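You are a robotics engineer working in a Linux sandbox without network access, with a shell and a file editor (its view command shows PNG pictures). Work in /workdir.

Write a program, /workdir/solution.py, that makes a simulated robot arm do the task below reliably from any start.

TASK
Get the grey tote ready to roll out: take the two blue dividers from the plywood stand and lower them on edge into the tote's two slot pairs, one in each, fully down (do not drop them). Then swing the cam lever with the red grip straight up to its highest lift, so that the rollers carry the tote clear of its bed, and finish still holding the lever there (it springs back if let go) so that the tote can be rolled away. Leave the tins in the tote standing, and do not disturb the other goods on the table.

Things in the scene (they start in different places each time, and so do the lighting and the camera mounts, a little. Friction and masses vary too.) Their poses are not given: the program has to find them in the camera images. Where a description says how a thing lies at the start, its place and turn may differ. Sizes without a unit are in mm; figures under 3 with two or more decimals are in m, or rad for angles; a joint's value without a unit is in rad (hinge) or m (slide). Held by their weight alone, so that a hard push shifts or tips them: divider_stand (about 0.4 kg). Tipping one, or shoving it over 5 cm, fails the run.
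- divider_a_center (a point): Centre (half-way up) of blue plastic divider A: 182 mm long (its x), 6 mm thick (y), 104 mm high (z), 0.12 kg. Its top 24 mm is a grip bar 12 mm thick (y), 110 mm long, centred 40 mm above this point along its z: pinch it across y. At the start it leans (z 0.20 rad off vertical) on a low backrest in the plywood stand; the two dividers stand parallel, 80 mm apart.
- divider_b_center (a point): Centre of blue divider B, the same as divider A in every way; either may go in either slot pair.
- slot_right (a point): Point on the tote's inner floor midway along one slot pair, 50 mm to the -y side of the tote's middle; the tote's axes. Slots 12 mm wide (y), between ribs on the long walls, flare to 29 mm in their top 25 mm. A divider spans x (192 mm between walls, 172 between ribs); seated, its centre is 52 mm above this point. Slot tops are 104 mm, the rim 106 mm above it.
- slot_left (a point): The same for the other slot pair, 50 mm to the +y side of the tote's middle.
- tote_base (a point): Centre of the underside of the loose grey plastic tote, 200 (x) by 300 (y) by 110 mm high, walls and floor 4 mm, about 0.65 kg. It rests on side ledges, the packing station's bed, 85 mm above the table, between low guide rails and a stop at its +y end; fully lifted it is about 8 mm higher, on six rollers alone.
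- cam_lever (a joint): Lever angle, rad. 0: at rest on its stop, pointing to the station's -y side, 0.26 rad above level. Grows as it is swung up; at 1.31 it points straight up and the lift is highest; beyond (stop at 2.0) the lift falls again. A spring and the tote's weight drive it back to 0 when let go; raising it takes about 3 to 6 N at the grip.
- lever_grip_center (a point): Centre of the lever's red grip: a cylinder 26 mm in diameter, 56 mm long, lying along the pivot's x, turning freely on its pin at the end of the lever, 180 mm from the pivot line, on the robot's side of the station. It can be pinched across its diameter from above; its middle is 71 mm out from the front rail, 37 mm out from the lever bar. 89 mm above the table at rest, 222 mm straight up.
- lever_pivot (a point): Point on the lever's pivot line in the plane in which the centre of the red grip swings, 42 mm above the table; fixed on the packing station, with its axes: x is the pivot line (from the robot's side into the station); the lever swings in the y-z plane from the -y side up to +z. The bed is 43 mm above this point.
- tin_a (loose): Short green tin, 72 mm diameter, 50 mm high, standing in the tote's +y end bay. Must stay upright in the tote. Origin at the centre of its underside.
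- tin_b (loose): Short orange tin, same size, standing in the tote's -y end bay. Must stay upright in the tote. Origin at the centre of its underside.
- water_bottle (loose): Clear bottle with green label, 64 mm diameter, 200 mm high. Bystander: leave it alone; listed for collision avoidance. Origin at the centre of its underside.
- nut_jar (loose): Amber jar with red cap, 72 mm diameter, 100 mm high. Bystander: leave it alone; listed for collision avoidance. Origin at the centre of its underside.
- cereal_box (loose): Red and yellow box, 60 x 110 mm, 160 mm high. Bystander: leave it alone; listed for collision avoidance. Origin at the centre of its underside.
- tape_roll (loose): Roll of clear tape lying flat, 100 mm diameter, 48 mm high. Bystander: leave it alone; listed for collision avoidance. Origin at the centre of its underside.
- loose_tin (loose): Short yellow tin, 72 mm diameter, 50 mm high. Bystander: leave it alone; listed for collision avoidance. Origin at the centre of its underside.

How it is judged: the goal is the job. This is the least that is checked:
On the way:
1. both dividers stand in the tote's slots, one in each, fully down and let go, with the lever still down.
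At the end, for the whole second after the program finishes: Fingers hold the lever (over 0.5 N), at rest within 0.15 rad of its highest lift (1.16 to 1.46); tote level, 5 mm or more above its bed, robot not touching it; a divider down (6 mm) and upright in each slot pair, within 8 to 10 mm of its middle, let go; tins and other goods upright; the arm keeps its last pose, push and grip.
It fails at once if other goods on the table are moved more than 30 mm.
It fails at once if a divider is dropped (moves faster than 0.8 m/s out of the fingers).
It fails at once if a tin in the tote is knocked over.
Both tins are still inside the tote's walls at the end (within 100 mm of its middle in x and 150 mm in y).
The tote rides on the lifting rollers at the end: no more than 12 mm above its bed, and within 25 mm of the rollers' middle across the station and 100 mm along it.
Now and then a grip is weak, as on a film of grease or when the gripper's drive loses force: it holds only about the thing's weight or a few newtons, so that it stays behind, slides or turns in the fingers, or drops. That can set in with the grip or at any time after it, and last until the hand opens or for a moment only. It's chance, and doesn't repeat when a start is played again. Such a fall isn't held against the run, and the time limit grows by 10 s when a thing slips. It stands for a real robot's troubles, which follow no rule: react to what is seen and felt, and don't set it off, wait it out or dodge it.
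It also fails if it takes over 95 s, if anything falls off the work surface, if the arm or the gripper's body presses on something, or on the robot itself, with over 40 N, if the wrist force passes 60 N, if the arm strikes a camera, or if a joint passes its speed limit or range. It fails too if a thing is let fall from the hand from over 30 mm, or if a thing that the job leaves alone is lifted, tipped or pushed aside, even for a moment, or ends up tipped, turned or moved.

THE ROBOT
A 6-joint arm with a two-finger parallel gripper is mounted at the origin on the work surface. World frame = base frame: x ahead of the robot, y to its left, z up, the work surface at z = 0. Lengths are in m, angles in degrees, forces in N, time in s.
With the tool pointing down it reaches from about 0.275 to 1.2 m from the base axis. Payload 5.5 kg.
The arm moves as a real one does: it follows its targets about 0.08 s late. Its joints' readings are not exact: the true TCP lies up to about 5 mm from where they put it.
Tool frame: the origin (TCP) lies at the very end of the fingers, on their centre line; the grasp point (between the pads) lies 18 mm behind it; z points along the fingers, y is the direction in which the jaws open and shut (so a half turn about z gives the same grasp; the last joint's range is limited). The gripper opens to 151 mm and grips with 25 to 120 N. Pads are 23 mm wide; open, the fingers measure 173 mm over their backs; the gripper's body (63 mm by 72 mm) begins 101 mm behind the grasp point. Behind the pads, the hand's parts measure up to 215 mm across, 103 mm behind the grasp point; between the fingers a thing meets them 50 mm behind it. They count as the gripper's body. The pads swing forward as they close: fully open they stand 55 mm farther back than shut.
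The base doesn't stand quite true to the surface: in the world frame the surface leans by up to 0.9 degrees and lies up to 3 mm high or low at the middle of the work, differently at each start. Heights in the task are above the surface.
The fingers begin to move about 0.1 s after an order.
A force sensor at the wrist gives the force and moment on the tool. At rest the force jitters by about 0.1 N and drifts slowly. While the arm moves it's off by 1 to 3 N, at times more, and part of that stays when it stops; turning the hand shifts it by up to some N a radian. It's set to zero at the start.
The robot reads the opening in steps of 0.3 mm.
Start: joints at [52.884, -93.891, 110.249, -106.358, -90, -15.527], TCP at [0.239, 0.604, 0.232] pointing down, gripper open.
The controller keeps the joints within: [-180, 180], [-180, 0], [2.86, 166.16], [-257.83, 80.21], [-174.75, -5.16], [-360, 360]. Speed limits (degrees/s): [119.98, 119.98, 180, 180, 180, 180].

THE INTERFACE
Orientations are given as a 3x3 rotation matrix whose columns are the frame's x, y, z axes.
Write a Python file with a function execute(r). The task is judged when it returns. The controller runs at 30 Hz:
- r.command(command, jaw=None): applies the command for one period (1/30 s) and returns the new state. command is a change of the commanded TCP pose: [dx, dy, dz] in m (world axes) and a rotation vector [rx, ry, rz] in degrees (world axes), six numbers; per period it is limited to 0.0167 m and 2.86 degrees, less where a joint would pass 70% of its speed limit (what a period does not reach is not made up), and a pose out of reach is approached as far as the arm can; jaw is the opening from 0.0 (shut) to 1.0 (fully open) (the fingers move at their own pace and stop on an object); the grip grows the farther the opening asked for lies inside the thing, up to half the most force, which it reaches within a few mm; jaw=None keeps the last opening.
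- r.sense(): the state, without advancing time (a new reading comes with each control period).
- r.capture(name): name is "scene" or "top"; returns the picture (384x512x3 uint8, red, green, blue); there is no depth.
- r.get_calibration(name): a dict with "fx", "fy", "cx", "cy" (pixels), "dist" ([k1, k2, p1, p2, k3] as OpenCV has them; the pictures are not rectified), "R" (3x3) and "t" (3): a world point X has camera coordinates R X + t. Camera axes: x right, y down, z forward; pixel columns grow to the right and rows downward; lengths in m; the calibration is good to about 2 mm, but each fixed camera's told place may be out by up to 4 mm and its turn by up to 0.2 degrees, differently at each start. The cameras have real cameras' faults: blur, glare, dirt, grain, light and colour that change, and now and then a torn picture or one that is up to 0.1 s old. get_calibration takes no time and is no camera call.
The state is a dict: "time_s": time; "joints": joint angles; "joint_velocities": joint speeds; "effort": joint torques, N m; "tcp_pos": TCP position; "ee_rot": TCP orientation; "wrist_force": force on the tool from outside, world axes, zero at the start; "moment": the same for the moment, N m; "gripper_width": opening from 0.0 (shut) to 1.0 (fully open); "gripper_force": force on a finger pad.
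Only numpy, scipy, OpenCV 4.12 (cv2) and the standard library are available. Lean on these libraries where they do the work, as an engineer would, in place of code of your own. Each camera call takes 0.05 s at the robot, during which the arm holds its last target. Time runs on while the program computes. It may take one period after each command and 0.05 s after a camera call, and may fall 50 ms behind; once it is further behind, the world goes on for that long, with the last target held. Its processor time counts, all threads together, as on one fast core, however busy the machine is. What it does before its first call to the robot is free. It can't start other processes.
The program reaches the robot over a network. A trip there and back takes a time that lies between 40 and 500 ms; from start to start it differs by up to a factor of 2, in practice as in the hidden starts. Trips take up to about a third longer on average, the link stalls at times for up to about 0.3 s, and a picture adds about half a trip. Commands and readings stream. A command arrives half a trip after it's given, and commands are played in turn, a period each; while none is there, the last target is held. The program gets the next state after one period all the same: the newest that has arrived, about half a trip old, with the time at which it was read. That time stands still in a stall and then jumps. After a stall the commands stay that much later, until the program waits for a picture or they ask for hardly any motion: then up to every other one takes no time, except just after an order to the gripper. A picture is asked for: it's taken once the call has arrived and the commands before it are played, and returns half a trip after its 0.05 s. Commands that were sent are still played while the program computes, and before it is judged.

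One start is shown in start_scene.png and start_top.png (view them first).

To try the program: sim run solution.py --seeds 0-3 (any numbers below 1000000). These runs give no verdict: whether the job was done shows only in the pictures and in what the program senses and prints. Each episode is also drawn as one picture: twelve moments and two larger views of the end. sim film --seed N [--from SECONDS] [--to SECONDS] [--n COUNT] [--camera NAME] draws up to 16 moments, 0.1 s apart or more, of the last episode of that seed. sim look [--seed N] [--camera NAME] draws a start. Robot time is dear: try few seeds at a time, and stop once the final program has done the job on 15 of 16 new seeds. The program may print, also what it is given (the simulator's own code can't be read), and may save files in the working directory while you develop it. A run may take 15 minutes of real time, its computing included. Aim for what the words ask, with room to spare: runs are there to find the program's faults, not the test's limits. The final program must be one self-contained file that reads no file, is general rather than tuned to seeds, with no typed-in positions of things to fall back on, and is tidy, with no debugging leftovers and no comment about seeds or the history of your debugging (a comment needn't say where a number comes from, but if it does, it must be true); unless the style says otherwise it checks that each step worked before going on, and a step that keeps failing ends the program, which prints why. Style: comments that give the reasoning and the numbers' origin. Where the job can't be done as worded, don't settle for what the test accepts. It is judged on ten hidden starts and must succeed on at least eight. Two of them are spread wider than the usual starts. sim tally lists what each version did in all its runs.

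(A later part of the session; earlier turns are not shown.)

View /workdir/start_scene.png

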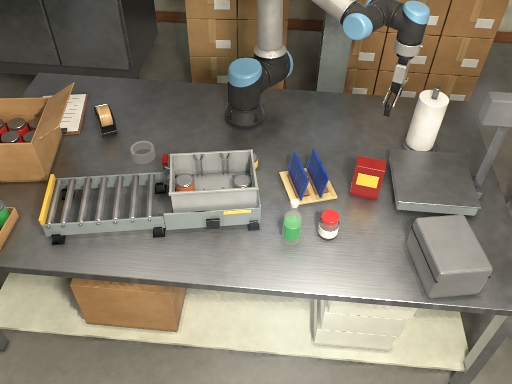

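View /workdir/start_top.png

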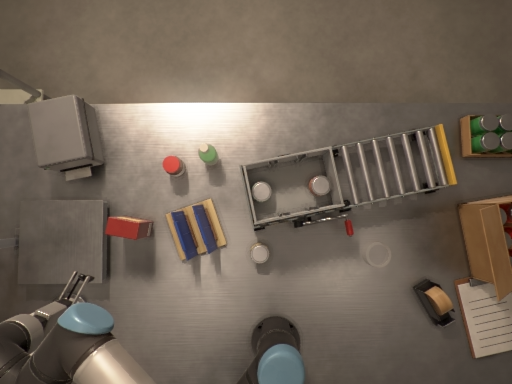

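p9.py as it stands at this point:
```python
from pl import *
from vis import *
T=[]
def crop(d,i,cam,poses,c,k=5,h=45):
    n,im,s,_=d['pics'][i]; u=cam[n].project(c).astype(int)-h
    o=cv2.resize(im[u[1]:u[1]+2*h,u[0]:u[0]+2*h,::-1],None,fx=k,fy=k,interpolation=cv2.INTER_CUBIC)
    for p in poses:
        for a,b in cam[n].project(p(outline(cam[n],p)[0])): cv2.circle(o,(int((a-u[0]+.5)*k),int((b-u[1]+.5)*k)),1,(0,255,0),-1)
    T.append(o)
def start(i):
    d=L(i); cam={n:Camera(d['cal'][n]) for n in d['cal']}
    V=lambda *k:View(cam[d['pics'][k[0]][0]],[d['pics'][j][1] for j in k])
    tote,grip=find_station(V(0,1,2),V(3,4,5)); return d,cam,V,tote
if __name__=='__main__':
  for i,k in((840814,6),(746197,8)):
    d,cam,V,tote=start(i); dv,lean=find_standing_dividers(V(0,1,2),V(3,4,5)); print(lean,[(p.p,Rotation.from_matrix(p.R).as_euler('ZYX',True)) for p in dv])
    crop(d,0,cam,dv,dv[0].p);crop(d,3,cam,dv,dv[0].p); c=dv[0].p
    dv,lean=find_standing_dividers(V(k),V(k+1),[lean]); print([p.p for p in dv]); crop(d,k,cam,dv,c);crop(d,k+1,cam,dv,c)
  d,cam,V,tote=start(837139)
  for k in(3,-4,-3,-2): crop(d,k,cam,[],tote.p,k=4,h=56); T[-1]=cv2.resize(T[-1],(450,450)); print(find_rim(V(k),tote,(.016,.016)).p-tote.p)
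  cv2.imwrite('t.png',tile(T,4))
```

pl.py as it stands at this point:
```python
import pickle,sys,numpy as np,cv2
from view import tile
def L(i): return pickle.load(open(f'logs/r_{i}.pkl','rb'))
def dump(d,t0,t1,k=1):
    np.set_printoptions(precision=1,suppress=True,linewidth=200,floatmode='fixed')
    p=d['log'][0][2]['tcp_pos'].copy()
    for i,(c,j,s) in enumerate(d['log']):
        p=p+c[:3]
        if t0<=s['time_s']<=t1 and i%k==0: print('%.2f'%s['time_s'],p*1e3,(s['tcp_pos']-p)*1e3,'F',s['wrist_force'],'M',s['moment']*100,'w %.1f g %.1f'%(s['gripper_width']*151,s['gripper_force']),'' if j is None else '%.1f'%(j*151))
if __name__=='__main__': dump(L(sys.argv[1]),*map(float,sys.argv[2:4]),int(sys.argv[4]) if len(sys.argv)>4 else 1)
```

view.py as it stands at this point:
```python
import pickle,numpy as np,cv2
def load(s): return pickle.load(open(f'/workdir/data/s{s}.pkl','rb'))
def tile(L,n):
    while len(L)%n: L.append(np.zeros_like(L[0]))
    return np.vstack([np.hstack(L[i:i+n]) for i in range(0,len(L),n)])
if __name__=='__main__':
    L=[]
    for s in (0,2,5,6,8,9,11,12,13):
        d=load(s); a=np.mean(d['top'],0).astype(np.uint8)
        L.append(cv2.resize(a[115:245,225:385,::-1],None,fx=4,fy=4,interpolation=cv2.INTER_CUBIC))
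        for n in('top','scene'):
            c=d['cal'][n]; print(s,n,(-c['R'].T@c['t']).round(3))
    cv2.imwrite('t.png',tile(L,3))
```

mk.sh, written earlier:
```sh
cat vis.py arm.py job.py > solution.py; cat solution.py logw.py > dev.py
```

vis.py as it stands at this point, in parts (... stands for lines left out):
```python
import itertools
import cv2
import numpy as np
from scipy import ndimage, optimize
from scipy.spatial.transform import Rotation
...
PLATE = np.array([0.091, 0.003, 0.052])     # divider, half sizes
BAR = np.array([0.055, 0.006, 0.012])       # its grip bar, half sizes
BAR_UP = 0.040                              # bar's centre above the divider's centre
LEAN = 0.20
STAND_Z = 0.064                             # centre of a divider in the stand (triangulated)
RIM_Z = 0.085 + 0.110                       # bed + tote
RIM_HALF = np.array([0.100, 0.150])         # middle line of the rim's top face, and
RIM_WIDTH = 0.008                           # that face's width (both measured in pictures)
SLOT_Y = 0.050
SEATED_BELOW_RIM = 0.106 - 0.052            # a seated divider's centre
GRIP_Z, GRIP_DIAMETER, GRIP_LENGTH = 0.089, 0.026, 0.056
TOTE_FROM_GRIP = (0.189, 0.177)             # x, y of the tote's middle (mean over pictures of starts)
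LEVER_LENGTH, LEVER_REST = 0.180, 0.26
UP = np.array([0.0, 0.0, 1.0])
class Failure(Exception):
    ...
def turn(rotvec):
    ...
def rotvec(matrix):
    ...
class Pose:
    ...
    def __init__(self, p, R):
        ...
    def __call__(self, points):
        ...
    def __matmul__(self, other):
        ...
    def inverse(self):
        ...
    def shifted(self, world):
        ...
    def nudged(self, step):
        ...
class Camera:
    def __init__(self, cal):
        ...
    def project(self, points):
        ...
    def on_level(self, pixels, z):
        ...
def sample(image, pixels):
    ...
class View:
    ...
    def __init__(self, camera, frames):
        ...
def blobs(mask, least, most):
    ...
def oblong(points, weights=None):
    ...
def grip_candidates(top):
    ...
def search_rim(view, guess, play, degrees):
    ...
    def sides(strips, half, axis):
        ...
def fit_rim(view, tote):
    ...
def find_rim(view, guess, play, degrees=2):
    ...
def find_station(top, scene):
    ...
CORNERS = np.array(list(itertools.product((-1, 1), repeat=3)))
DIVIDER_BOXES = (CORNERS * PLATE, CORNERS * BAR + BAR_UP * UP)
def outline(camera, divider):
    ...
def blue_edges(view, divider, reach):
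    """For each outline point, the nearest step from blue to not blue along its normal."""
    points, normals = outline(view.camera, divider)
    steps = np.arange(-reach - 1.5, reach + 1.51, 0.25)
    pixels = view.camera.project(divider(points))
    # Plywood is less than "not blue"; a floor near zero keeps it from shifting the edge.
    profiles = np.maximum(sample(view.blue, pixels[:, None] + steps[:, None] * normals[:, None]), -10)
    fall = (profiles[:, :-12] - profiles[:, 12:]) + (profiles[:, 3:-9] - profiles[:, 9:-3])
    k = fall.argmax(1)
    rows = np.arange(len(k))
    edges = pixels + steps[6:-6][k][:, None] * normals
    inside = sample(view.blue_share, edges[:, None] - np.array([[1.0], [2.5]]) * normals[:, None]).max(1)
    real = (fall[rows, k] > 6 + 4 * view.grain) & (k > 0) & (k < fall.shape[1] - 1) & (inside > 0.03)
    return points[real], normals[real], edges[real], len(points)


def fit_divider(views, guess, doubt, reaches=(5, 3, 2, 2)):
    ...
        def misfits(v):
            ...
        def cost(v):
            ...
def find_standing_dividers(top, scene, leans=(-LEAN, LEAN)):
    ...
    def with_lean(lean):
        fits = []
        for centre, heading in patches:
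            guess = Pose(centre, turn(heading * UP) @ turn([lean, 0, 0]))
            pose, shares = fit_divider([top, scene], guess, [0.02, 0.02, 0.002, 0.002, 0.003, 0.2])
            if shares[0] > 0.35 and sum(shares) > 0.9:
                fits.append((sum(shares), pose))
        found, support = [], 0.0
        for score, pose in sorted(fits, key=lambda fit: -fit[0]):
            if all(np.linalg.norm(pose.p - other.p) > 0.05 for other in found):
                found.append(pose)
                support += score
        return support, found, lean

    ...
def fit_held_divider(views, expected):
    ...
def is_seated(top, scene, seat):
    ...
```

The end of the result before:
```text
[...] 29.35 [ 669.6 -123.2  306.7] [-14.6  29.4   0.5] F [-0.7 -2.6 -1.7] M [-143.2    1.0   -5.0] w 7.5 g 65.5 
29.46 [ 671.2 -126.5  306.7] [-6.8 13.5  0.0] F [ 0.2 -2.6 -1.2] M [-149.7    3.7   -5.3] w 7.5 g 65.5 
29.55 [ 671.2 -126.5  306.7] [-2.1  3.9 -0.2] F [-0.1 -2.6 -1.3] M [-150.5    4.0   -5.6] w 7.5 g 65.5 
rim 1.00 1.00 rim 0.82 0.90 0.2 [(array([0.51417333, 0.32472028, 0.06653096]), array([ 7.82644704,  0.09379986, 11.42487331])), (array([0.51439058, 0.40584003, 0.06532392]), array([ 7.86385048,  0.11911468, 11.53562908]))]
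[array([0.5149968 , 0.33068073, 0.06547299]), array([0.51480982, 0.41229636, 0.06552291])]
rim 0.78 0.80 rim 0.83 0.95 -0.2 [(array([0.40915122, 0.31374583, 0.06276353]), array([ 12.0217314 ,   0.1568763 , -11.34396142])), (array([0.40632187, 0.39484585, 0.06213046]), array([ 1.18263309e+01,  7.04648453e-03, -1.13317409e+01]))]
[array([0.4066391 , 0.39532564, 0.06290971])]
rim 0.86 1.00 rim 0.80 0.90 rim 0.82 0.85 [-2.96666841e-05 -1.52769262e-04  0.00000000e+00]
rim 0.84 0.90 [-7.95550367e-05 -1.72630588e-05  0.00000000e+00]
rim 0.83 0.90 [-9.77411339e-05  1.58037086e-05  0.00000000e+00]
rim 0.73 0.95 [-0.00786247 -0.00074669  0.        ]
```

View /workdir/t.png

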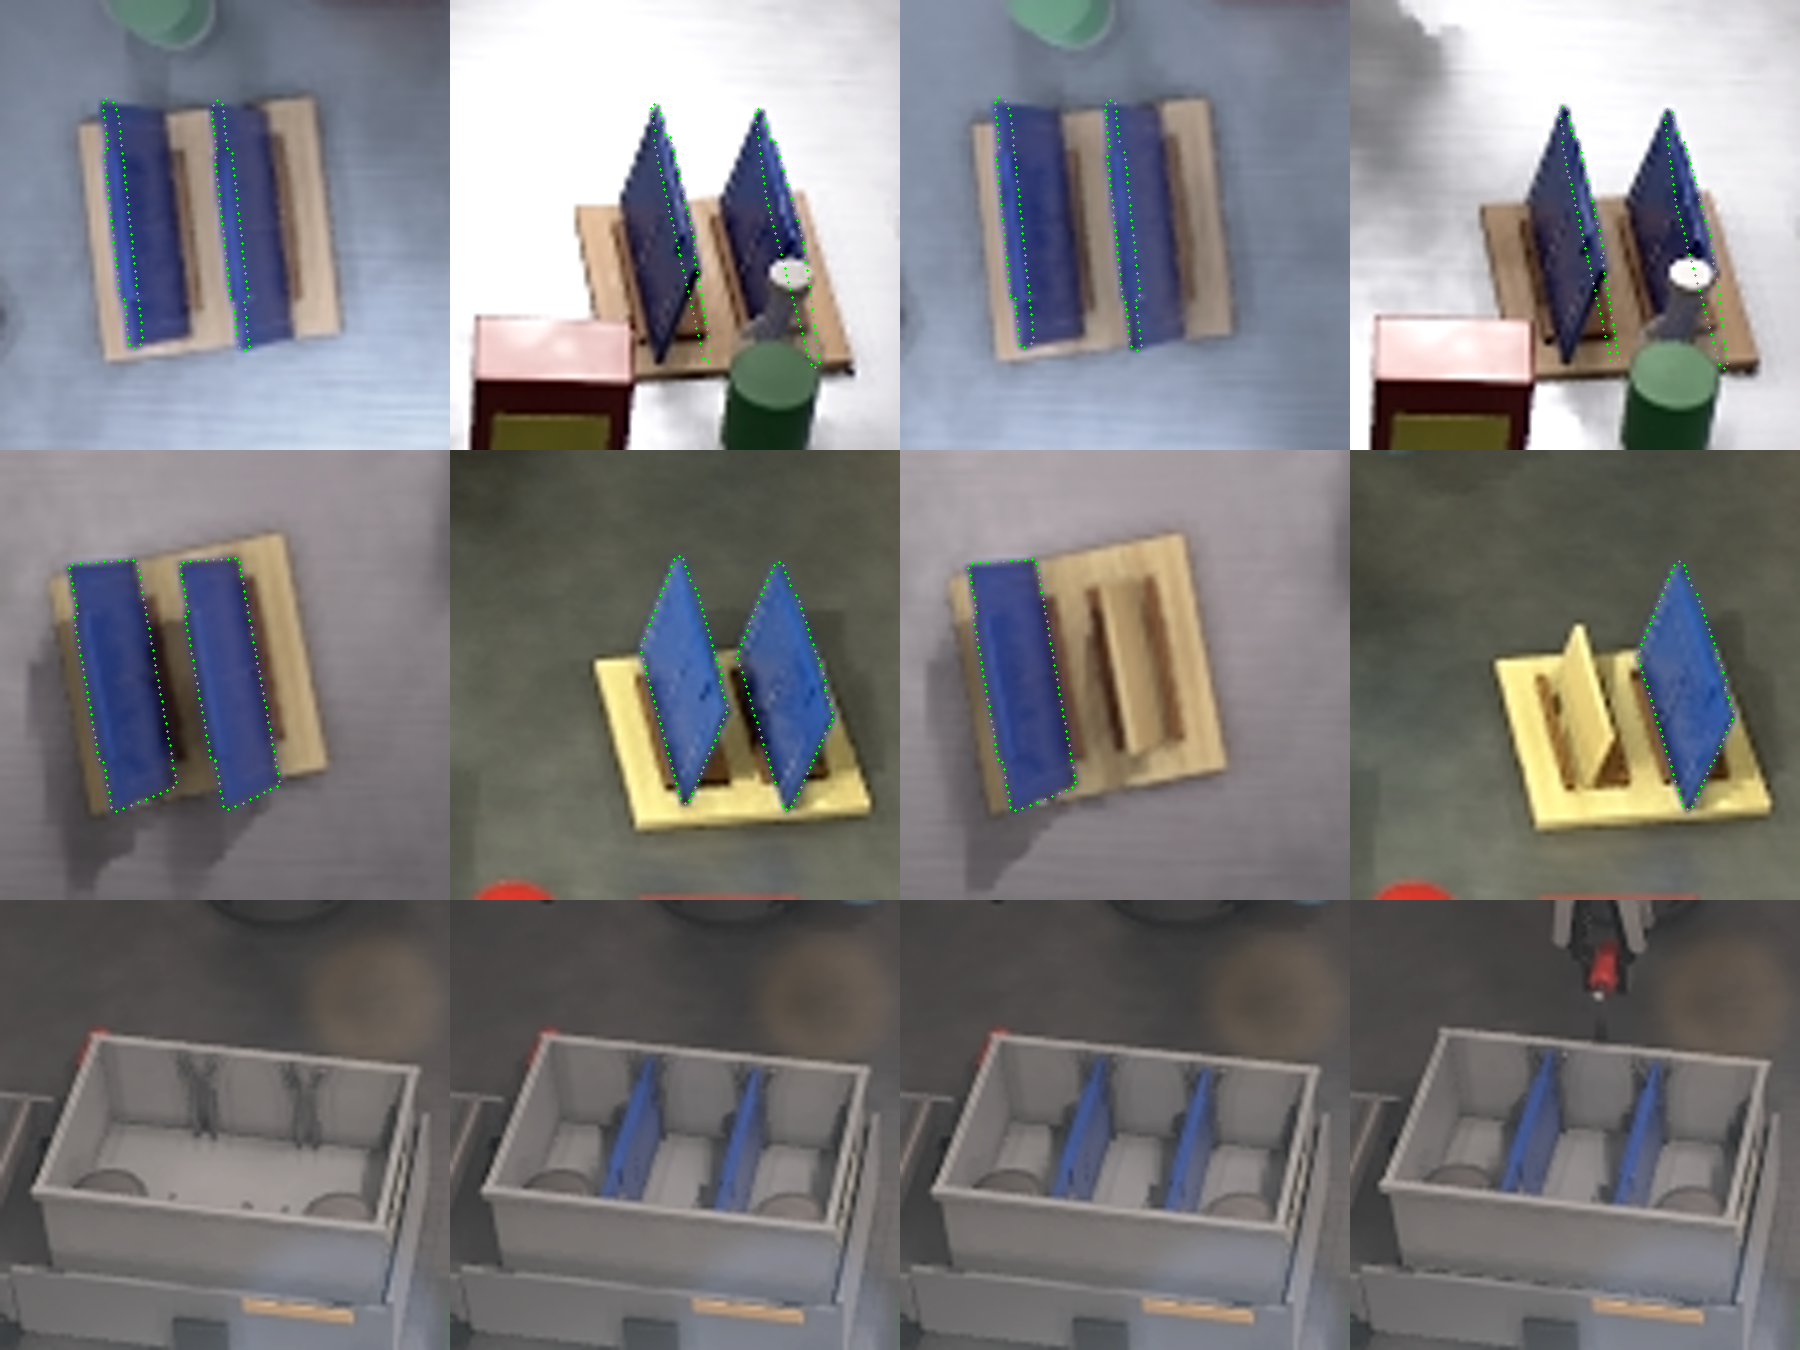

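```bash
cd /workdir; cat > p10.py <<'E'
from p9 import *
d,cam,V,tote=start(840814); top,sc=V(0,1,2),V(3,4,5)
for lean in(-.2,.2):
    dv,_=find_standing_dividers(top,sc,[lean]); print(lean,[(p.p,fit_divider([top,sc],p,[.002]*6,(2,))[1]) for p in dv])
c=np.array([.514,.36,.06])
for v in(top,sc):
    u=v.camera.project(c).astype(int)-45
    for m in (v.blue*2+100,v.blue_share*400+60): T.append(cv2.resize(np.dstack([m[u[1]:u[1]+90,u[0]:u[0]+90]]*3).clip(0,255).astype(np.uint8),None,fx=5,fy=5))
    print(v.grain,v.blue[u[1]+45,u[0]+10:u[0]+80:2].round())
cv2.imwrite('t.png',tile(T,4))
for level in (0.02, 0.04, 0.08, 0.14, 0.22):
    print(level,[(len(p),np.round(oblong(top.camera.on_level(p,STAND_Z))[0][:2],3),np.round(oblong(top.camera.on_level(p,STAND_Z))[1:],3)) for p in blobs(top.blue_share>level,200,1500)])
import glob
for f in glob.glob('logs/*'):
    d=pickle.load(open(f,'rb')); jaw=1; ev=[]; on=False
    for c,j,s in d['log']:
        if j is not None: jaw=j
        if jaw>0: on=False
        elif s['gripper_force']>50: on=True
        elif on and s['gripper_force']<45: ev.append((round(s['time_s'],2),round(s['gripper_force'],1),round(s['gripper_width']*151,1)))
    if ev: print(f,ev[:8],len(ev))
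E
python3 p10.py | sed 's/np.float64//g'
```

View /workdir/t.png

```text
rim 1.00 1.00 rim 0.82 0.90 -0.2 [(array([0.5153304 , 0.30687917, 0.0646897 ]), [(0.926829268292683), (0.9054054054054054)]), (array([0.51485785, 0.38746191, 0.06285306]), [(0.7976190476190477), (0.6973684210526315)])]
0.2 [(array([0.51417333, 0.32472028, 0.06653096]), [(0.9428571428571428), (0.6266666666666667)]), (array([0.51439058, 0.40584003, 0.06532392]), [(0.9577464788732394), (0.3972602739726027)])]
0.94478524 [ -1.  -1.   0.   0.   0.  -0.   0.  -2. -29. -73. -34.  58.  56.  42.
  34.  32.  32.  -7. -55. -59. -62. -28.  56.  45.  28.  23.  26.   5.
 -51. -64. -69. -71. -46.  -6.  -0.]
0.9824363 [  0.   0.   0. -28. -71. -71. -67. -62. -18.  26.  21.  28.  30.  36.
  47. -24. -58. -61. -22.  24.  23.  30.  38.  40.  49.  44. -43. -27.
   1.  -0.  -0.  -1.   0.  -1.  -1.]
0.02 [(647, array([0.737, 0.672]), array([ 0.115,  0.239, -0.221])), (637, array([0.521, 0.392]), array([0.049, 0.187, 0.149])), (564, array([0.515, 0.311]), array([0.042, 0.191, 0.146])), (235, array([0.396, 1.002]), array([ 0.035,  0.106, -1.47 ]))]
0.04 [(619, array([0.519, 0.392]), array([0.048, 0.183, 0.152])), (545, array([0.514, 0.311]), array([0.041, 0.187, 0.145])), (269, array([0.063, 0.021]), array([ 0.067,  0.188, -1.508])), (204, array([0.036, 0.927]), array([0.039, 0.074, 0.475]))]
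0.08 [(593, array([0.518, 0.392]), array([0.047, 0.18 , 0.155])), (517, array([0.515, 0.311]), array([0.04 , 0.183, 0.152])), (1126, array([0.106, 0.687]), array([0.106, 0.198, 1.556]))]
0.14 [(558, array([0.517, 0.392]), array([0.045, 0.176, 0.156])), (472, array([0.514, 0.311]), array([0.038, 0.175, 0.15 ]))]
0.22 [(492, array([0.515, 0.392]), array([0.041, 0.168, 0.16 ])), (355, array([0.511, 0.312]), array([0.034, 0.165, 0.155]))]
logs/r_746197.pkl [(27.33, 29.6, 10.6), (27.36, 15.2, 11.4), (27.39, 7.9, 11.7), (27.43, 33.6, 9.6)] 4
logs/r_932956.pkl [(7.97, 42.7, 9.6), (8.0, 42.3, 9.6), (8.04, 42.2, 9.6), (8.07, 42.1, 9.6), (8.09, 42.1, 9.6), (8.13, 42.1, 9.6), (8.18, 42.1, 9.6), (8.2, 42.1, 9.6)] 398
logs/r_1027050.pkl [(26.97, 22.4, 10.9), (27.0, 22.1, 10.9), (27.03, 22.0, 10.9), (27.07, 21.9, 10.9), (27.09, 21.9, 10.9), (27.11, 21.9, 10.9), (27.17, 21.5, 10.9), (27.2, 21.4, 10.9)] 391
```

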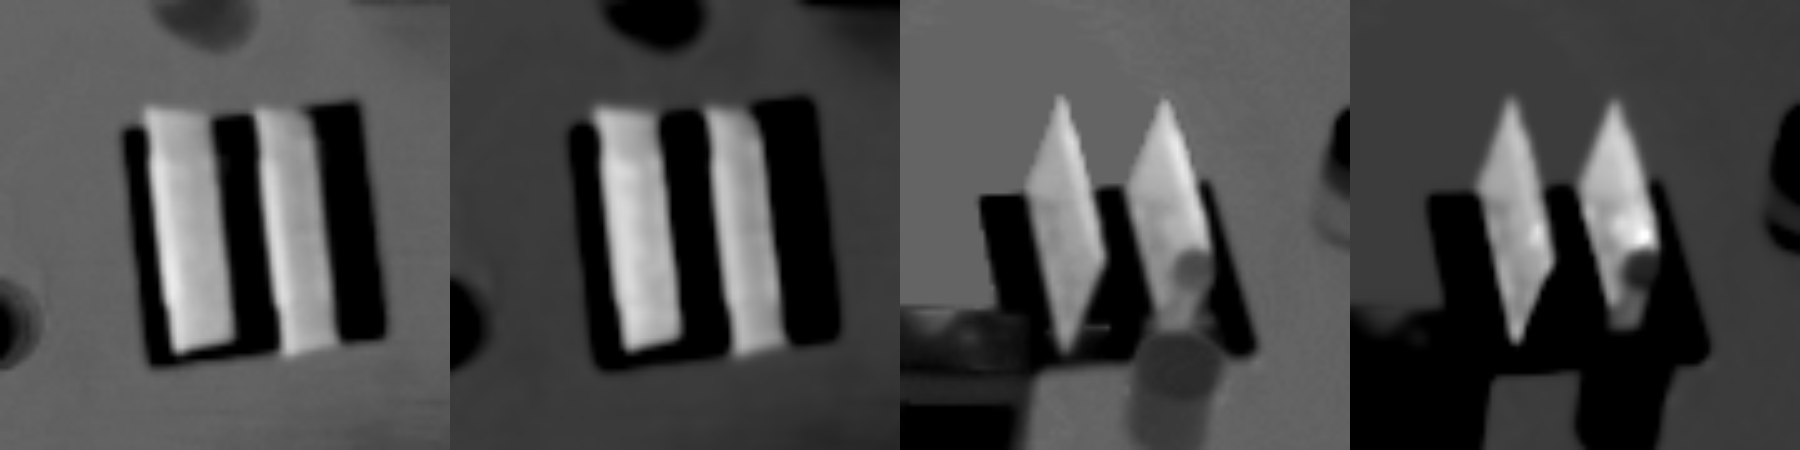

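```bash
cd /workdir; python3 pl.py 1027050 26.3 27.6 | cut -c1-130;  python3 pl.py 1027050 27.6 41.5 20 | cut -c1-130; python3 pl.py 746197 27.15 27.6
```

```text
26.33 [558.7 456.5  85.5] [-0.0 -0.0 -0.0] F [-0.7  0.1  0.2] M [62.9 -7.1 -1.6] w 50.1 g 0.0 15.9
26.36 [558.7 456.5  85.5] [-0.0 -0.0 -0.0] F [-0.7  0.2 -0.1] M [62.3 -7.0 -1.1] w 48.5 g 0.0 12.7
26.38 [558.7 456.5  85.5] [-0.0  0.0 -0.0] F [-0.7  0.1 -0.1] M [62.7 -7.2 -1.4] w 46.2 g 0.0 9.5
26.43 [558.7 456.5  85.5] [-0.0  0.0 -0.0] F [-0.8 -0.1 -0.0] M [62.7 -6.6 -0.9] w 37.1 g 0.0 6.4
26.46 [558.7 456.5  85.5] [-0.0  0.0 -0.0] F [-0.7 -0.1  0.1] M [61.8 -6.3 -1.3] w 32.9 g 0.0 3.2
26.49 [558.7 456.5  85.5] [-0.0  0.0 -0.0] F [-0.8  0.0 -0.1] M [62.6 -6.3 -1.0] w 27.7 g 0.0 0.0
26.53 [558.7 456.5  85.5] [-0.0  0.0 -0.0] F [-1.0 -0.0 -0.0] M [62.4 -6.5 -0.7] w 21.0 g 0.0 
26.56 [558.7 456.5  85.5] [-0.0 -0.0  0.0] F [-2.0 -6.2  5.2] M [-201.1   32.1   -3.1] w 17.9 g 2.8 
26.60 [558.7 456.5  85.5] [ 0.1 -0.2  0.1] F [-1.3 -4.2  5.8] M [-135.5   17.2   -1.0] w 13.7 g 2.2 
26.63 [558.7 456.5  85.5] [ 0.2 -0.1  0.3] F [-4.3 -1.2 14.6] M [-162.2  145.3  -23.4] w 11.2 g 24.5 
26.67 [558.7 456.5  85.5] [ 0.4 -0.0  0.7] F [-5.6 -2.3 16.5] M [-209.2  194.7  -33.9] w 8.8 g 60.4 
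26.69 [558.7 456.5  85.5] [0.5 0.0 0.8] F [-3.3 -3.3 12.7] M [-198.9  104.8  -16.6] w 8.8 g 61.0 
26.73 [558.7 456.5  85.5] [ 0.5 -0.0  0.8] F [-2.9 -2.9 12.2] M [-184.2   93.7  -15.1] w 8.8 g 61.0 
26.77 [558.7 456.5  85.5] [ 0.5 -0.0  0.8] F [-3.0 -2.9 12.3] M [-183.0   93.9  -14.7] w 8.8 g 61.0 
26.80 [558.7 456.5  85.5] [ 0.5 -0.0  0.8] F [-3.0 -3.0 12.3] M [-182.0   93.1  -15.6] w 8.8 g 61.0 
26.80 [558.7 456.5  85.5] [ 0.5 -0.0  0.8] F [-3.0 -3.0 12.3] M [-182.0   93.1  -15.6] w 8.8 g 61.0 
26.80 [558.7 456.6  85.8] [ 0.5 -0.1  0.5] F [-3.0 -3.0 12.3] M [-182.0   93.1  -15.6] w 8.8 g 61.0 
26.80 [558.7 456.7  86.4] [ 0.5 -0.2 -0.1] F [-3.0 -3.0 12.3] M [-182.0   93.1  -15.6] w 8.8 g 61.0 
26.80 [558.7 456.9  87.3] [ 0.5 -0.4 -1.0] F [-3.0 -3.0 12.3] M [-182.0   93.1  -15.6] w 8.8 g 61.0 
26.97 [558.7 457.1  88.5] [ 0.3 -0.6 -2.6] F [-0.4 -1.0  2.8] M [-15.6 -24.7   6.0] w 10.9 g 22.4 
27.00 [558.8 457.4  90.0] [ 0.2 -0.9 -4.2] F [-0.1 -1.1  2.8] M [-15.1 -23.8   6.3] w 10.9 g 22.1 
27.03 [558.8 457.8  91.8] [ 0.1 -1.3 -6.1] F [-0.3 -0.8  2.8] M [-14.7 -23.1   5.3] w 10.9 g 22.0 
27.07 [558.9 458.2  93.9] [ 0.1 -1.7 -8.2] F [-0.2 -1.1  2.9] M [-14.6 -21.5   5.4] w 10.9 g 21.9 
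27.09 [558.9 458.7  96.3] [  0.0  -2.2 -10.6] F [-0.3 -0.9  2.8] M [-14.2 -23.5   5.7] w 10.9 g 21.9 
27.11 [559.0 459.2  99.1] [ -0.1  -2.7 -13.3] F [-0.2 -1.1  2.5] M [-11.9 -27.1   6.0] w 10.9 g 21.9 
27.17 [559.0 459.8 102.1] [ -0.3  -3.3 -16.1] F [-0.6 -1.2 -1.2] M [  9.6 -12.5   5.2] w 10.9 g 21.5 
27.20 [559.1 460.5 105.4] [ -0.6  -3.9 -19.1] F [-1.0 -1.2 -1.9] M [19.5  0.3  2.4] w 10.9 g 21.4 
27.23 [559.2 461.2 109.0] [ -0.7  -4.6 -22.1] F [-0.9 -1.0 -1.9] M [25.2  0.7  1.0] w 10.9 g 21.2 
27.26 [559.3 462.0 112.9] [ -0.8  -5.2 -25.2] F [-1.1 -1.1 -1.9] M [27.6 -0.2  1.7] w 10.9 g 21.1 
27.30 [559.4 462.8 116.9] [ -0.9  -5.7 -27.5] F [-1.0 -0.8 -2.0] M [30.7 -0.6  1.3] w 10.9 g 21.0 
27.32 [559.5 463.6 120.8] [ -1.0  -6.2 -30.2] F [-0.8 -0.9 -1.8] M [30.1 -1.9  1.8] w 10.9 g 21.0 
27.37 [559.5 464.3 125.2] [ -1.0  -6.4 -32.1] F [-1.1 -0.8 -1.7] M [31.5 -1.5  2.4] w 10.9 g 20.9 
27.40 [559.6 464.9 130.0] [ -1.0  -6.6 -34.6] F [-0.8 -0.5 -1.8] M [32.8 -2.1  2.6] w 10.9 g 20.9 
27.43 [559.7 465.5 135.4] [ -1.0  -6.7 -37.4] F [-1.0 -0.7 -2.0] M [34.4 -3.2  2.6] w 10.9 g 20.9 
27.47 [559.7 466.1 141.1] [ -1.0  -6.6 -40.2] F [-1.1 -0.8 -2.2] M [36.4 -2.8  1.4] w 10.9 g 20.8 
27.50 [559.8 466.6 147.4] [ -1.0  -6.5 -43.3] F [-1.1 -0.9 -1.6] M [38.2 -3.2  2.0] w 10.9 g 20.8 
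27.53 [559.9 467.0 154.1] [ -1.0  -6.2 -46.5] F [-0.7 -0.8 -1.4] M [39.9 -2.4  1.4] w 10.9 g 20.9 
27.56 [559.9 467.3 161.3] [ -0.9  -6.0 -50.9] F [-0.4 -0.7 -1.5] M [41.8 -2.7  1.7] w 10.9 g 20.9 
27.59 [559.9 467.6 169.0] [ -0.8  -5.5 -54.7] F [-0.6 -0.4 -1.4] M [41.7 -4.7  2.0] w 10.9 g 20.9 
28.20 [562.1 432.5 312.9] [ -2.1  35.6 -62.2] F [-0.8  1.5 -0.9] M [85.1 -7.6 -1.0] w 10.9 g 20.9 
28.87 [575.7 207.1 314.9] [ -6.5 108.5   2.1] F [-0.5 -0.1 -0.3] M [28.0 -3.1 -0.0] w 10.9 g 21.6 
29.53 [589.7 -25.8 310.4] [ -6.5 108.6   2.0] F [-0.3 -0.3 -1.8] M [-39.6  -6.5   0.7] w 10.9 g 21.6 
30.20 [ 601.1 -215.2  306.8] [-3.8 65.7  1.2] F [-0.9 -1.1 -1.9] M [-126.9  -17.4    1.2] w 10.9 g 21.6 
31.36 [ 600.6 -218.4  303.6] [ 0.6 -1.2  2.7] F [-0.4 -1.1 -1.4] M [-136.4  -22.0    1.1] w 10.9 g 21.6 
32.02 [ 597.9 -213.8  291.9] [-0.1  0.3  0.2] F [-0.9  1.1 -1.5] M [14.3  0.6 -0.1] w 10.9 g 21.6 
32.69 [ 597.9 -213.8  284.5] [-0.1  0.0  2.5] F [-0.9 -0.2 -1.0] M [-1.2 -3.7 -0.5] w 10.9 g 21.6 
33.36 [ 597.9 -213.8  275.8] [-0.1  0.1  2.4] F [-0.9 -0.0 -1.1] M [-0.3 -2.2 -0.3] w 10.9 g 21.6 
34.02 [ 597.9 -213.8  267.3] [-0.1  0.1  2.6] F [-0.6 -0.4 -1.3] M [-0.4 -2.7 -0.2] w 10.9 g 21.6 
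34.69 [ 597.9 -213.8  259.0] [-0.1  0.1  2.6] F [-0.8 -0.1 -1.0] M [-0.6 -3.3  0.4] w 10.9 g 21.6 
35.36 [ 597.9 -213.8  243.3] [-0.1  0.1  5.0] F [-0.7  0.1 -1.2] M [-0.7 -3.1 -0.9] w 10.9 g 21.6 
36.02 [ 597.9 -213.8  227.0] [-0.1  0.0  4.9] F [-0.9 -0.1 -1.0] M [-0.1 -3.7 -0.1] w 10.9 g 21.6 
36.69 [ 597.9 -213.8  210.2] [-0.1  0.1  5.2] F [-0.6 -0.5 -0.6] M [-0.6 -3.1 -0.3] w 10.9 g 21.6 
37.36 [ 597.9 -213.8  195.3] [-0.1  0.1  3.7] F [-0.7  0.2 -0.7] M [-1.0 -2.9 -0.8] w 10.9 g 21.6 
38.02 [ 597.9 -213.8  187.7] [-0.1  0.1  2.6] F [-0.6  0.0 -0.9] M [ 0.2 -3.0  0.0] w 10.9 g 21.6 
38.69 [ 597.9 -213.8  179.2] [-0.1  0.1  2.5] F [-0.4  0.0 -1.1] M [-1.2 -2.8  0.6] w 10.9 g 21.6 
39.36 [ 597.9 -213.8  170.9] [-0.1  0.1  2.5] F [-0.7  0.2 -1.0] M [-1.0 -3.2  0.3] w 10.9 g 21.6 
40.02 [ 597.9 -213.8  163.2] [-0.1  0.1  2.1] F [-0.8 -0.2 -1.7] M [-0.4 -3.5 -0.4] w 10.9 g 21.6 
40.69 [ 597.9 -213.8  163.8] [-0.1  0.1 -0.1] F [-0.7 -0.0 -1.0] M [-0.1 -2.4  0.3] w 10.9 g 23.6 
41.36 [ 598.3 -213.9  189.9] [ -0.3   0.1 -14.3] F [-0.4 -0.0  0.7] M [-0.5 -4.1 -0.1] w 39.9 g 0.0 
27.16 [403.8 414.1 213.3] [ -0.0  -1.0 -51.7] F [-0.7 -0.8 -1.5] M [74.0 15.2  2.4] w 8.8 g 60.2 
27.18 [403.8 414.1 223.3] [ -0.1  -0.8 -55.9] F [-0.6 -0.8 -1.1] M [75.1 15.5  0.7] w 8.8 g 60.2 
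27.23 [403.8 414.1 233.3] [ -0.1  -0.4 -53.6] F [-0.7 -0.7 -2.0] M [73.9 14.7  1.8] w 8.8 g 60.2 
27.26 [403.8 414.1 243.3] [ -0.1  -0.3 -57.1] F [ 0.8 -2.3 -1.3] M [11.0 -3.0 -0.5] w 8.8 g 60.9 
27.30 [403.8 414.1 253.3] [ -0.1  -0.2 -55.6] F [-0.8  0.5 -1.1] M [76.9 13.9  1.9] w 8.8 g 59.7 
27.33 [403.9 413.8 263.1] [ -0.3   0.2 -55.7] F [-0.4  0.0 -1.0] M [74.5 16.2  0.1] w 10.6 g 29.6 
27.36 [404.4 412.8 272.0] [ -0.7   1.3 -57.2] F [-1.0 -0.3 -1.4] M [70.9 15.0  2.0] w 11.4 g 15.2 
27.39 [405.4 410.9 280.2] [ -1.6   3.2 -55.4] F [-0.8 -0.7 -0.7] M [70.4 14.9  1.2] w 11.7 g 7.9 
27.43 [406.7 408.2 287.5] [ -2.9   5.9 -52.7] F [-0.1 -1.2 -1.7] M [70.9  3.8  2.6] w 9.6 g 33.6 
27.46 [408.4 404.7 294.1] [ -4.6   9.4 -49.3] F [-0.1 -1.0 -0.6] M [73.4 14.3  1.6] w 7.5 g 65.4 
27.50 [410.5 400.4 299.9] [ -6.5  13.4 -42.8] F [-0.4 -0.3  1.0] M [84.9 23.0  0.3] w 7.5 g 65.4 
27.52 [413.0 395.4 304.9] [ -8.7  18.0 -40.8] F [-1.2  0.5 -0.1] M [88.1 23.5  0.7] w 7.5 g 65.4 
27.56 [416.0 389.5 309.1] [-10.9  22.7 -36.2] F [-0.7  0.6 -0.0] M [92.4 25.6  1.3] w 7.5 g 65.4 
27.58 [419.3 382.8 312.6] [-13.5  27.9 -33.5] F [-0.9  1.2 -0.3] M [95.4 27.6  0.0] w 7.5 g 65.4
```

```bash
cd /workdir; python3 - <<'E'
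s=open('vis.py').read()
i=s.index("    inside = sample(view.blue_share"); j=s.index("    return points[real]")
s=s[:i]+'''    near = sample(view.blue_share, edges[:, None] + np.array([[-2.5], [-1.0], [2.5]]) * normals[:, None])
    inside, outside = near[:, :2].max(1), near[:, 2]
    # The last test tells the outline from the step between the bright top and the darker face.
    real = ((fall[rows, k] > 6 + 4 * view.grain) & (k > 0) & (k < fall.shape[1] - 1)
            & (inside > 0.03) & (outside < 0.35 * inside))
'''+s[j:]
s=s.replace("        return support, found, lean","        print('lean',lean,round(support,2))\n        return support, found, lean")
open('vis.py','w').write(s)
E
cat > p11.py <<'E'
from p9 import *
from view import load
import glob
for f in sorted(glob.glob('logs/*')):
    i=f[7:-4]
    if len(L(i)['pics'])<6 or L(i)['pics'][4][0]!='scene' or L(i)['pics'][3][0]!='scene': continue
    d,cam,V,tote=start(i); dv,lean=find_standing_dividers(V(0,1,2),V(3,4,5)); print(i,len(dv),lean,((dv[0].inverse()@dv[1]).p*1e3).round(),'#')
for s in range(20):
    d=load(s); top,sc=(View(Camera(d['cal'][n]),d[n]) for n in('top','scene')); find_station(top,sc); dv,lean=find_standing_dividers(top,sc); print(s,len(dv),lean,((dv[0].inverse()@dv[1]).p*1e3).round(),'#')
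E
python3 p11.py | tr '\n#' ' \n' | sed 's/rim [0-9. ]*//g'
```

```bash
cd /workdir; cat > drop.py <<'E'

# ---- dev only: open the fingers a given time after the first grip
_cmd=_P.command
def command(s,c,jaw=None):
    if not hasattr(s,'n'):
        s.n=-1; s.when=TIMES[int(abs(s.cal['top']['t'][0])*1e7)%len(TIMES)]
    if s.n<0 and s.log and s.log[-1][2]['gripper_force']>25: s.n=0
    if s.n>=0: s.n+=1
    k=int(s.when*30)
    if s.n==k: jaw=0.14; _b.print('DROP at',s.when,s.log[-1][2]['tcp_pos'])
    if s.n==k+8: jaw=0.0
    return _cmd(s,c,jaw)
_P.command=command
E
sh mk.sh; (cat dev.py; echo "TIMES=[.6,.8,1.0,1.3,1.8,2.4,3.0,3.8,4.6,5.5]
_ts=Job.take_stock
def ts(s):
    try: print(_ts(s))
    except Failure as e: print(e)
    raise Failure('end')
Job.take_stock=ts"; cat drop.py) > devd.py; sim run devd.py --seeds 30-41 | grep -E "^seed.*ran|DROP|log|slipped|neither|\(\[" | grep -v "(np" | cut -c1-120
```

```text
lean -0.2 3.27 lean 0.2 0.0 1004068 2 -0.2 [12. 79. 12.] 
 lean -0.2 3.36 lean 0.2 0.97 1027050 2 -0.2 [ 1. 78. 16.] 
 lean -0.2 3.74 lean 0.2 0.0 1047204 2 -0.2 [-9. 78. 14.] 
 lean -0.2 3.06 lean 0.2 0.96 1057812 2 -0.2 [ 3. 78. 15.] 
 lean -0.2 3.86 lean 0.2 0.0 576258 2 -0.2 [-11.  78.  15.] 
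 lean -0.2 3.16 lean 0.2 0.93 605051 2 -0.2 [-12. -78. -16.] 
 lean -0.2 3.28 lean 0.2 0.0 692187 2 -0.2 [  7. -78. -17.] 
 lean -0.2 2.64 lean 0.2 0.95 695615 2 -0.2 [ 6. 77. 13.] 
 lean -0.2 3.67 lean 0.2 0.0 697272 2 -0.2 [-5. 79. 14.] 
 lean -0.2 3.94 lean 0.2 0.0 746197 2 -0.2 [15. 78. 15.] 
 lean -0.2 3.16 lean 0.2 0.0 772697 2 -0.2 [ 3. 78. 16.] 
 lean -0.2 3.54 lean 0.2 0.0 819869 2 -0.2 [10. 78. 15.] 
 lean -0.2 2.77 lean 0.2 1.93 837139 2 -0.2 [-10.  78.  15.] 
 lean -0.2 2.92 lean 0.2 0.92 840814 2 -0.2 [ 9. 79. 14.] 
 lean -0.2 3.88 lean 0.2 0.0 855210 2 -0.2 [-5. 78. 15.] 
 lean -0.2 3.01 lean 0.2 0.97 867925 2 -0.2 [  3. -78. -17.] 
 lean -0.2 3.43 lean 0.2 0.0 897845 2 -0.2 [-12.  78.  12.] 
 lean -0.2 3.11 lean 0.2 0.0 963282 2 -0.2 [-3. 78. 12.] 
 lean -0.2 3.78 lean 0.2 0.0 992644 2 -0.2 [ 2. 78. 16.] 
 lean -0.2 3.53 lean 0.2 0.0 0 2 -0.2 [11. 78. 15.] 
 lean -0.2 3.32 lean 0.2 0.95 1 2 -0.2 [ 1. 78. 16.] 
 lean -0.2 2.69 lean 0.2 1.85 2 2 -0.2 [ 7. 77. 13.] 
 lean -0.2 3.03 lean 0.2 2.28 3 2 -0.2 [ 4. 77. 13.] 
 lean -0.2 3.5 lean 0.2 0.0 4 2 -0.2 [ 12. -79. -14.] 
 lean -0.2 3.45 lean 0.2 0.0 5 2 -0.2 [-12.  78.  12.] 
 lean -0.2 3.77 lean 0.2 0.0 6 2 -0.2 [-4. 79. 14.] 
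 lean -0.2 2.97 lean 0.2 0.97 7 2 -0.2 [  3. -78. -17.] 
 lean -0.2 3.83 lean 0.2 0.0 8 2 -0.2 [ 11. -78. -15.] 
 lean -0.2 3.27 lean 0.2 0.0 9 2 -0.2 [11. 78. 12.] 
 lean -0.2 3.08 lean 0.2 0.93 10 2 -0.2 [-11. -78. -16.] 
 lean -0.2 3.77 lean 0.2 0.0 11 2 -0.2 [-9. 78. 14.] 
 lean -0.2 3.14 lean 0.2 0.0 12 2 -0.2 [ 3. 78. 16.] 
 lean -0.2 3.65 lean 0.2 0.0 13 2 -0.2 [ 5. 79. 13.] 
 lean -0.2 3.39 lean 0.2 0.0 14 2 -0.2 [  1. -79. -14.] 
 lean -0.2 3.21 lean 0.2 0.0 15 2 -0.2 [10. 79. 14.] 
 lean -0.2 3.45 lean 0.2 0.0 16 2 -0.2 [-9. 79. 15.] 
 lean -0.2 2.97 lean 0.2 0.99 17 2 -0.2 [ -3. -77. -17.] 
 lean -0.2 3.22 lean 0.2 0.0 18 2 -0.2 [-4. 77. 17.] 
 lean -0.2 3.2 lean 0.2 0.0 19 2 -0.2 [ 7. 78. 16.]
```

```text
seed 30: ran (14.74 s, 0.83 s of it while the program computed)
    DROP at 3.8 [ 0.6428 -0.0109  0.2919]
    10.1 the divider slipped out of the fingers
    13.4 ([-1], [<program.Pose object at 0x7efe9f4d8ad0>])
    log 987487
seed 31: ran (19.65 s, 3.17 s of it while the program computed)
    DROP at 3.0 [ 0.6155 -0.0206  0.3066]
    11.5 the divider slipped out of the fingers
    18.3 a divider is neither in a slot nor in the stand
    log 607496
seed 32: ran (7.31 s, 1.63 s of it while the program computed)
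    log 1007023
seed 33: ran (14.87 s, 1.48 s of it while the program computed)
    DROP at 1.8 [0.4991 0.1698 0.309 ]
    7.8 the divider slipped out of the fingers
    13.5 a divider is neither in a slot nor in the stand
    log 871154
seed 34: ran (12.47 s, 1.0 s of it while the program computed)
    DROP at 0.6 [0.443  0.2145 0.0929]
    6.9 the divider slipped out of the fingers
    11.1 ([1, -1], [<program.Pose object at 0x7f952f4af590>, <program.Pose object at 0x7f952f4adcd0>])
    log 727620
seed 35: ran (15.91 s, 2.2 s of it while the program computed)
    DROP at 0.8 [0.5242 0.294  0.1131]
    7.8 the divider slipped out of the fingers
    14.5 a divider is neither in a slot nor in the stand
    log 1022831
seed 36: ran (11.89 s, 1.16 s of it while the program computed)
    DROP at 0.6 [0.3817 0.195  0.0882]
    6.8 the divider slipped out of the fingers
    10.6 ([1, -1], [<program.Pose object at 0x7f333b5ab290>, <program.Pose object at 0x7f333b5aa510>])
    log 572410
seed 37: ran (15.12 s, 2.03 s of it while the program computed)
    DROP at 1.0 [0.3732 0.2772 0.1391]
    7.5 the divider slipped out of the fingers
    13.8 a divider is neither in a slot nor in the stand
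    log 1143672
seed 38: ran (16.17 s, 1.32 s of it while the program computed)
    DROP at 4.6 [ 0.6441 -0.0595  0.2886]
    11.5 the divider slipped out of the fingers
    14.8 ([-1], [<program.Pose object at 0x7f27720d9d90>])
    log 943258
seed 39: ran (17.05 s, 1.7 s of it while the program computed)
    DROP at 3.0 [ 0.659  -0.0681  0.3066]
    9.4 the divider slipped out of the fingers
    15.7 a divider is neither in a slot nor in the stand
    log 813706
seed 40: ran (19.28 s, 1.83 s of it while the program computed)
    DROP at 3.8 [0.6811 0.0052 0.2898]
    10.6 the divider slipped out of the fingers
    17.9 a divider is neither in a slot nor in the stand
    log 1078347
seed 41: ran (16.35 s, 1.32 s of it while the program computed)
    DROP at 2.4 [ 0.6585 -0.0432  0.3088]
    9.1 the divider slipped out of the fingers
    15.0 a divider is neither in a slot nor in the stand
    log 877505
```

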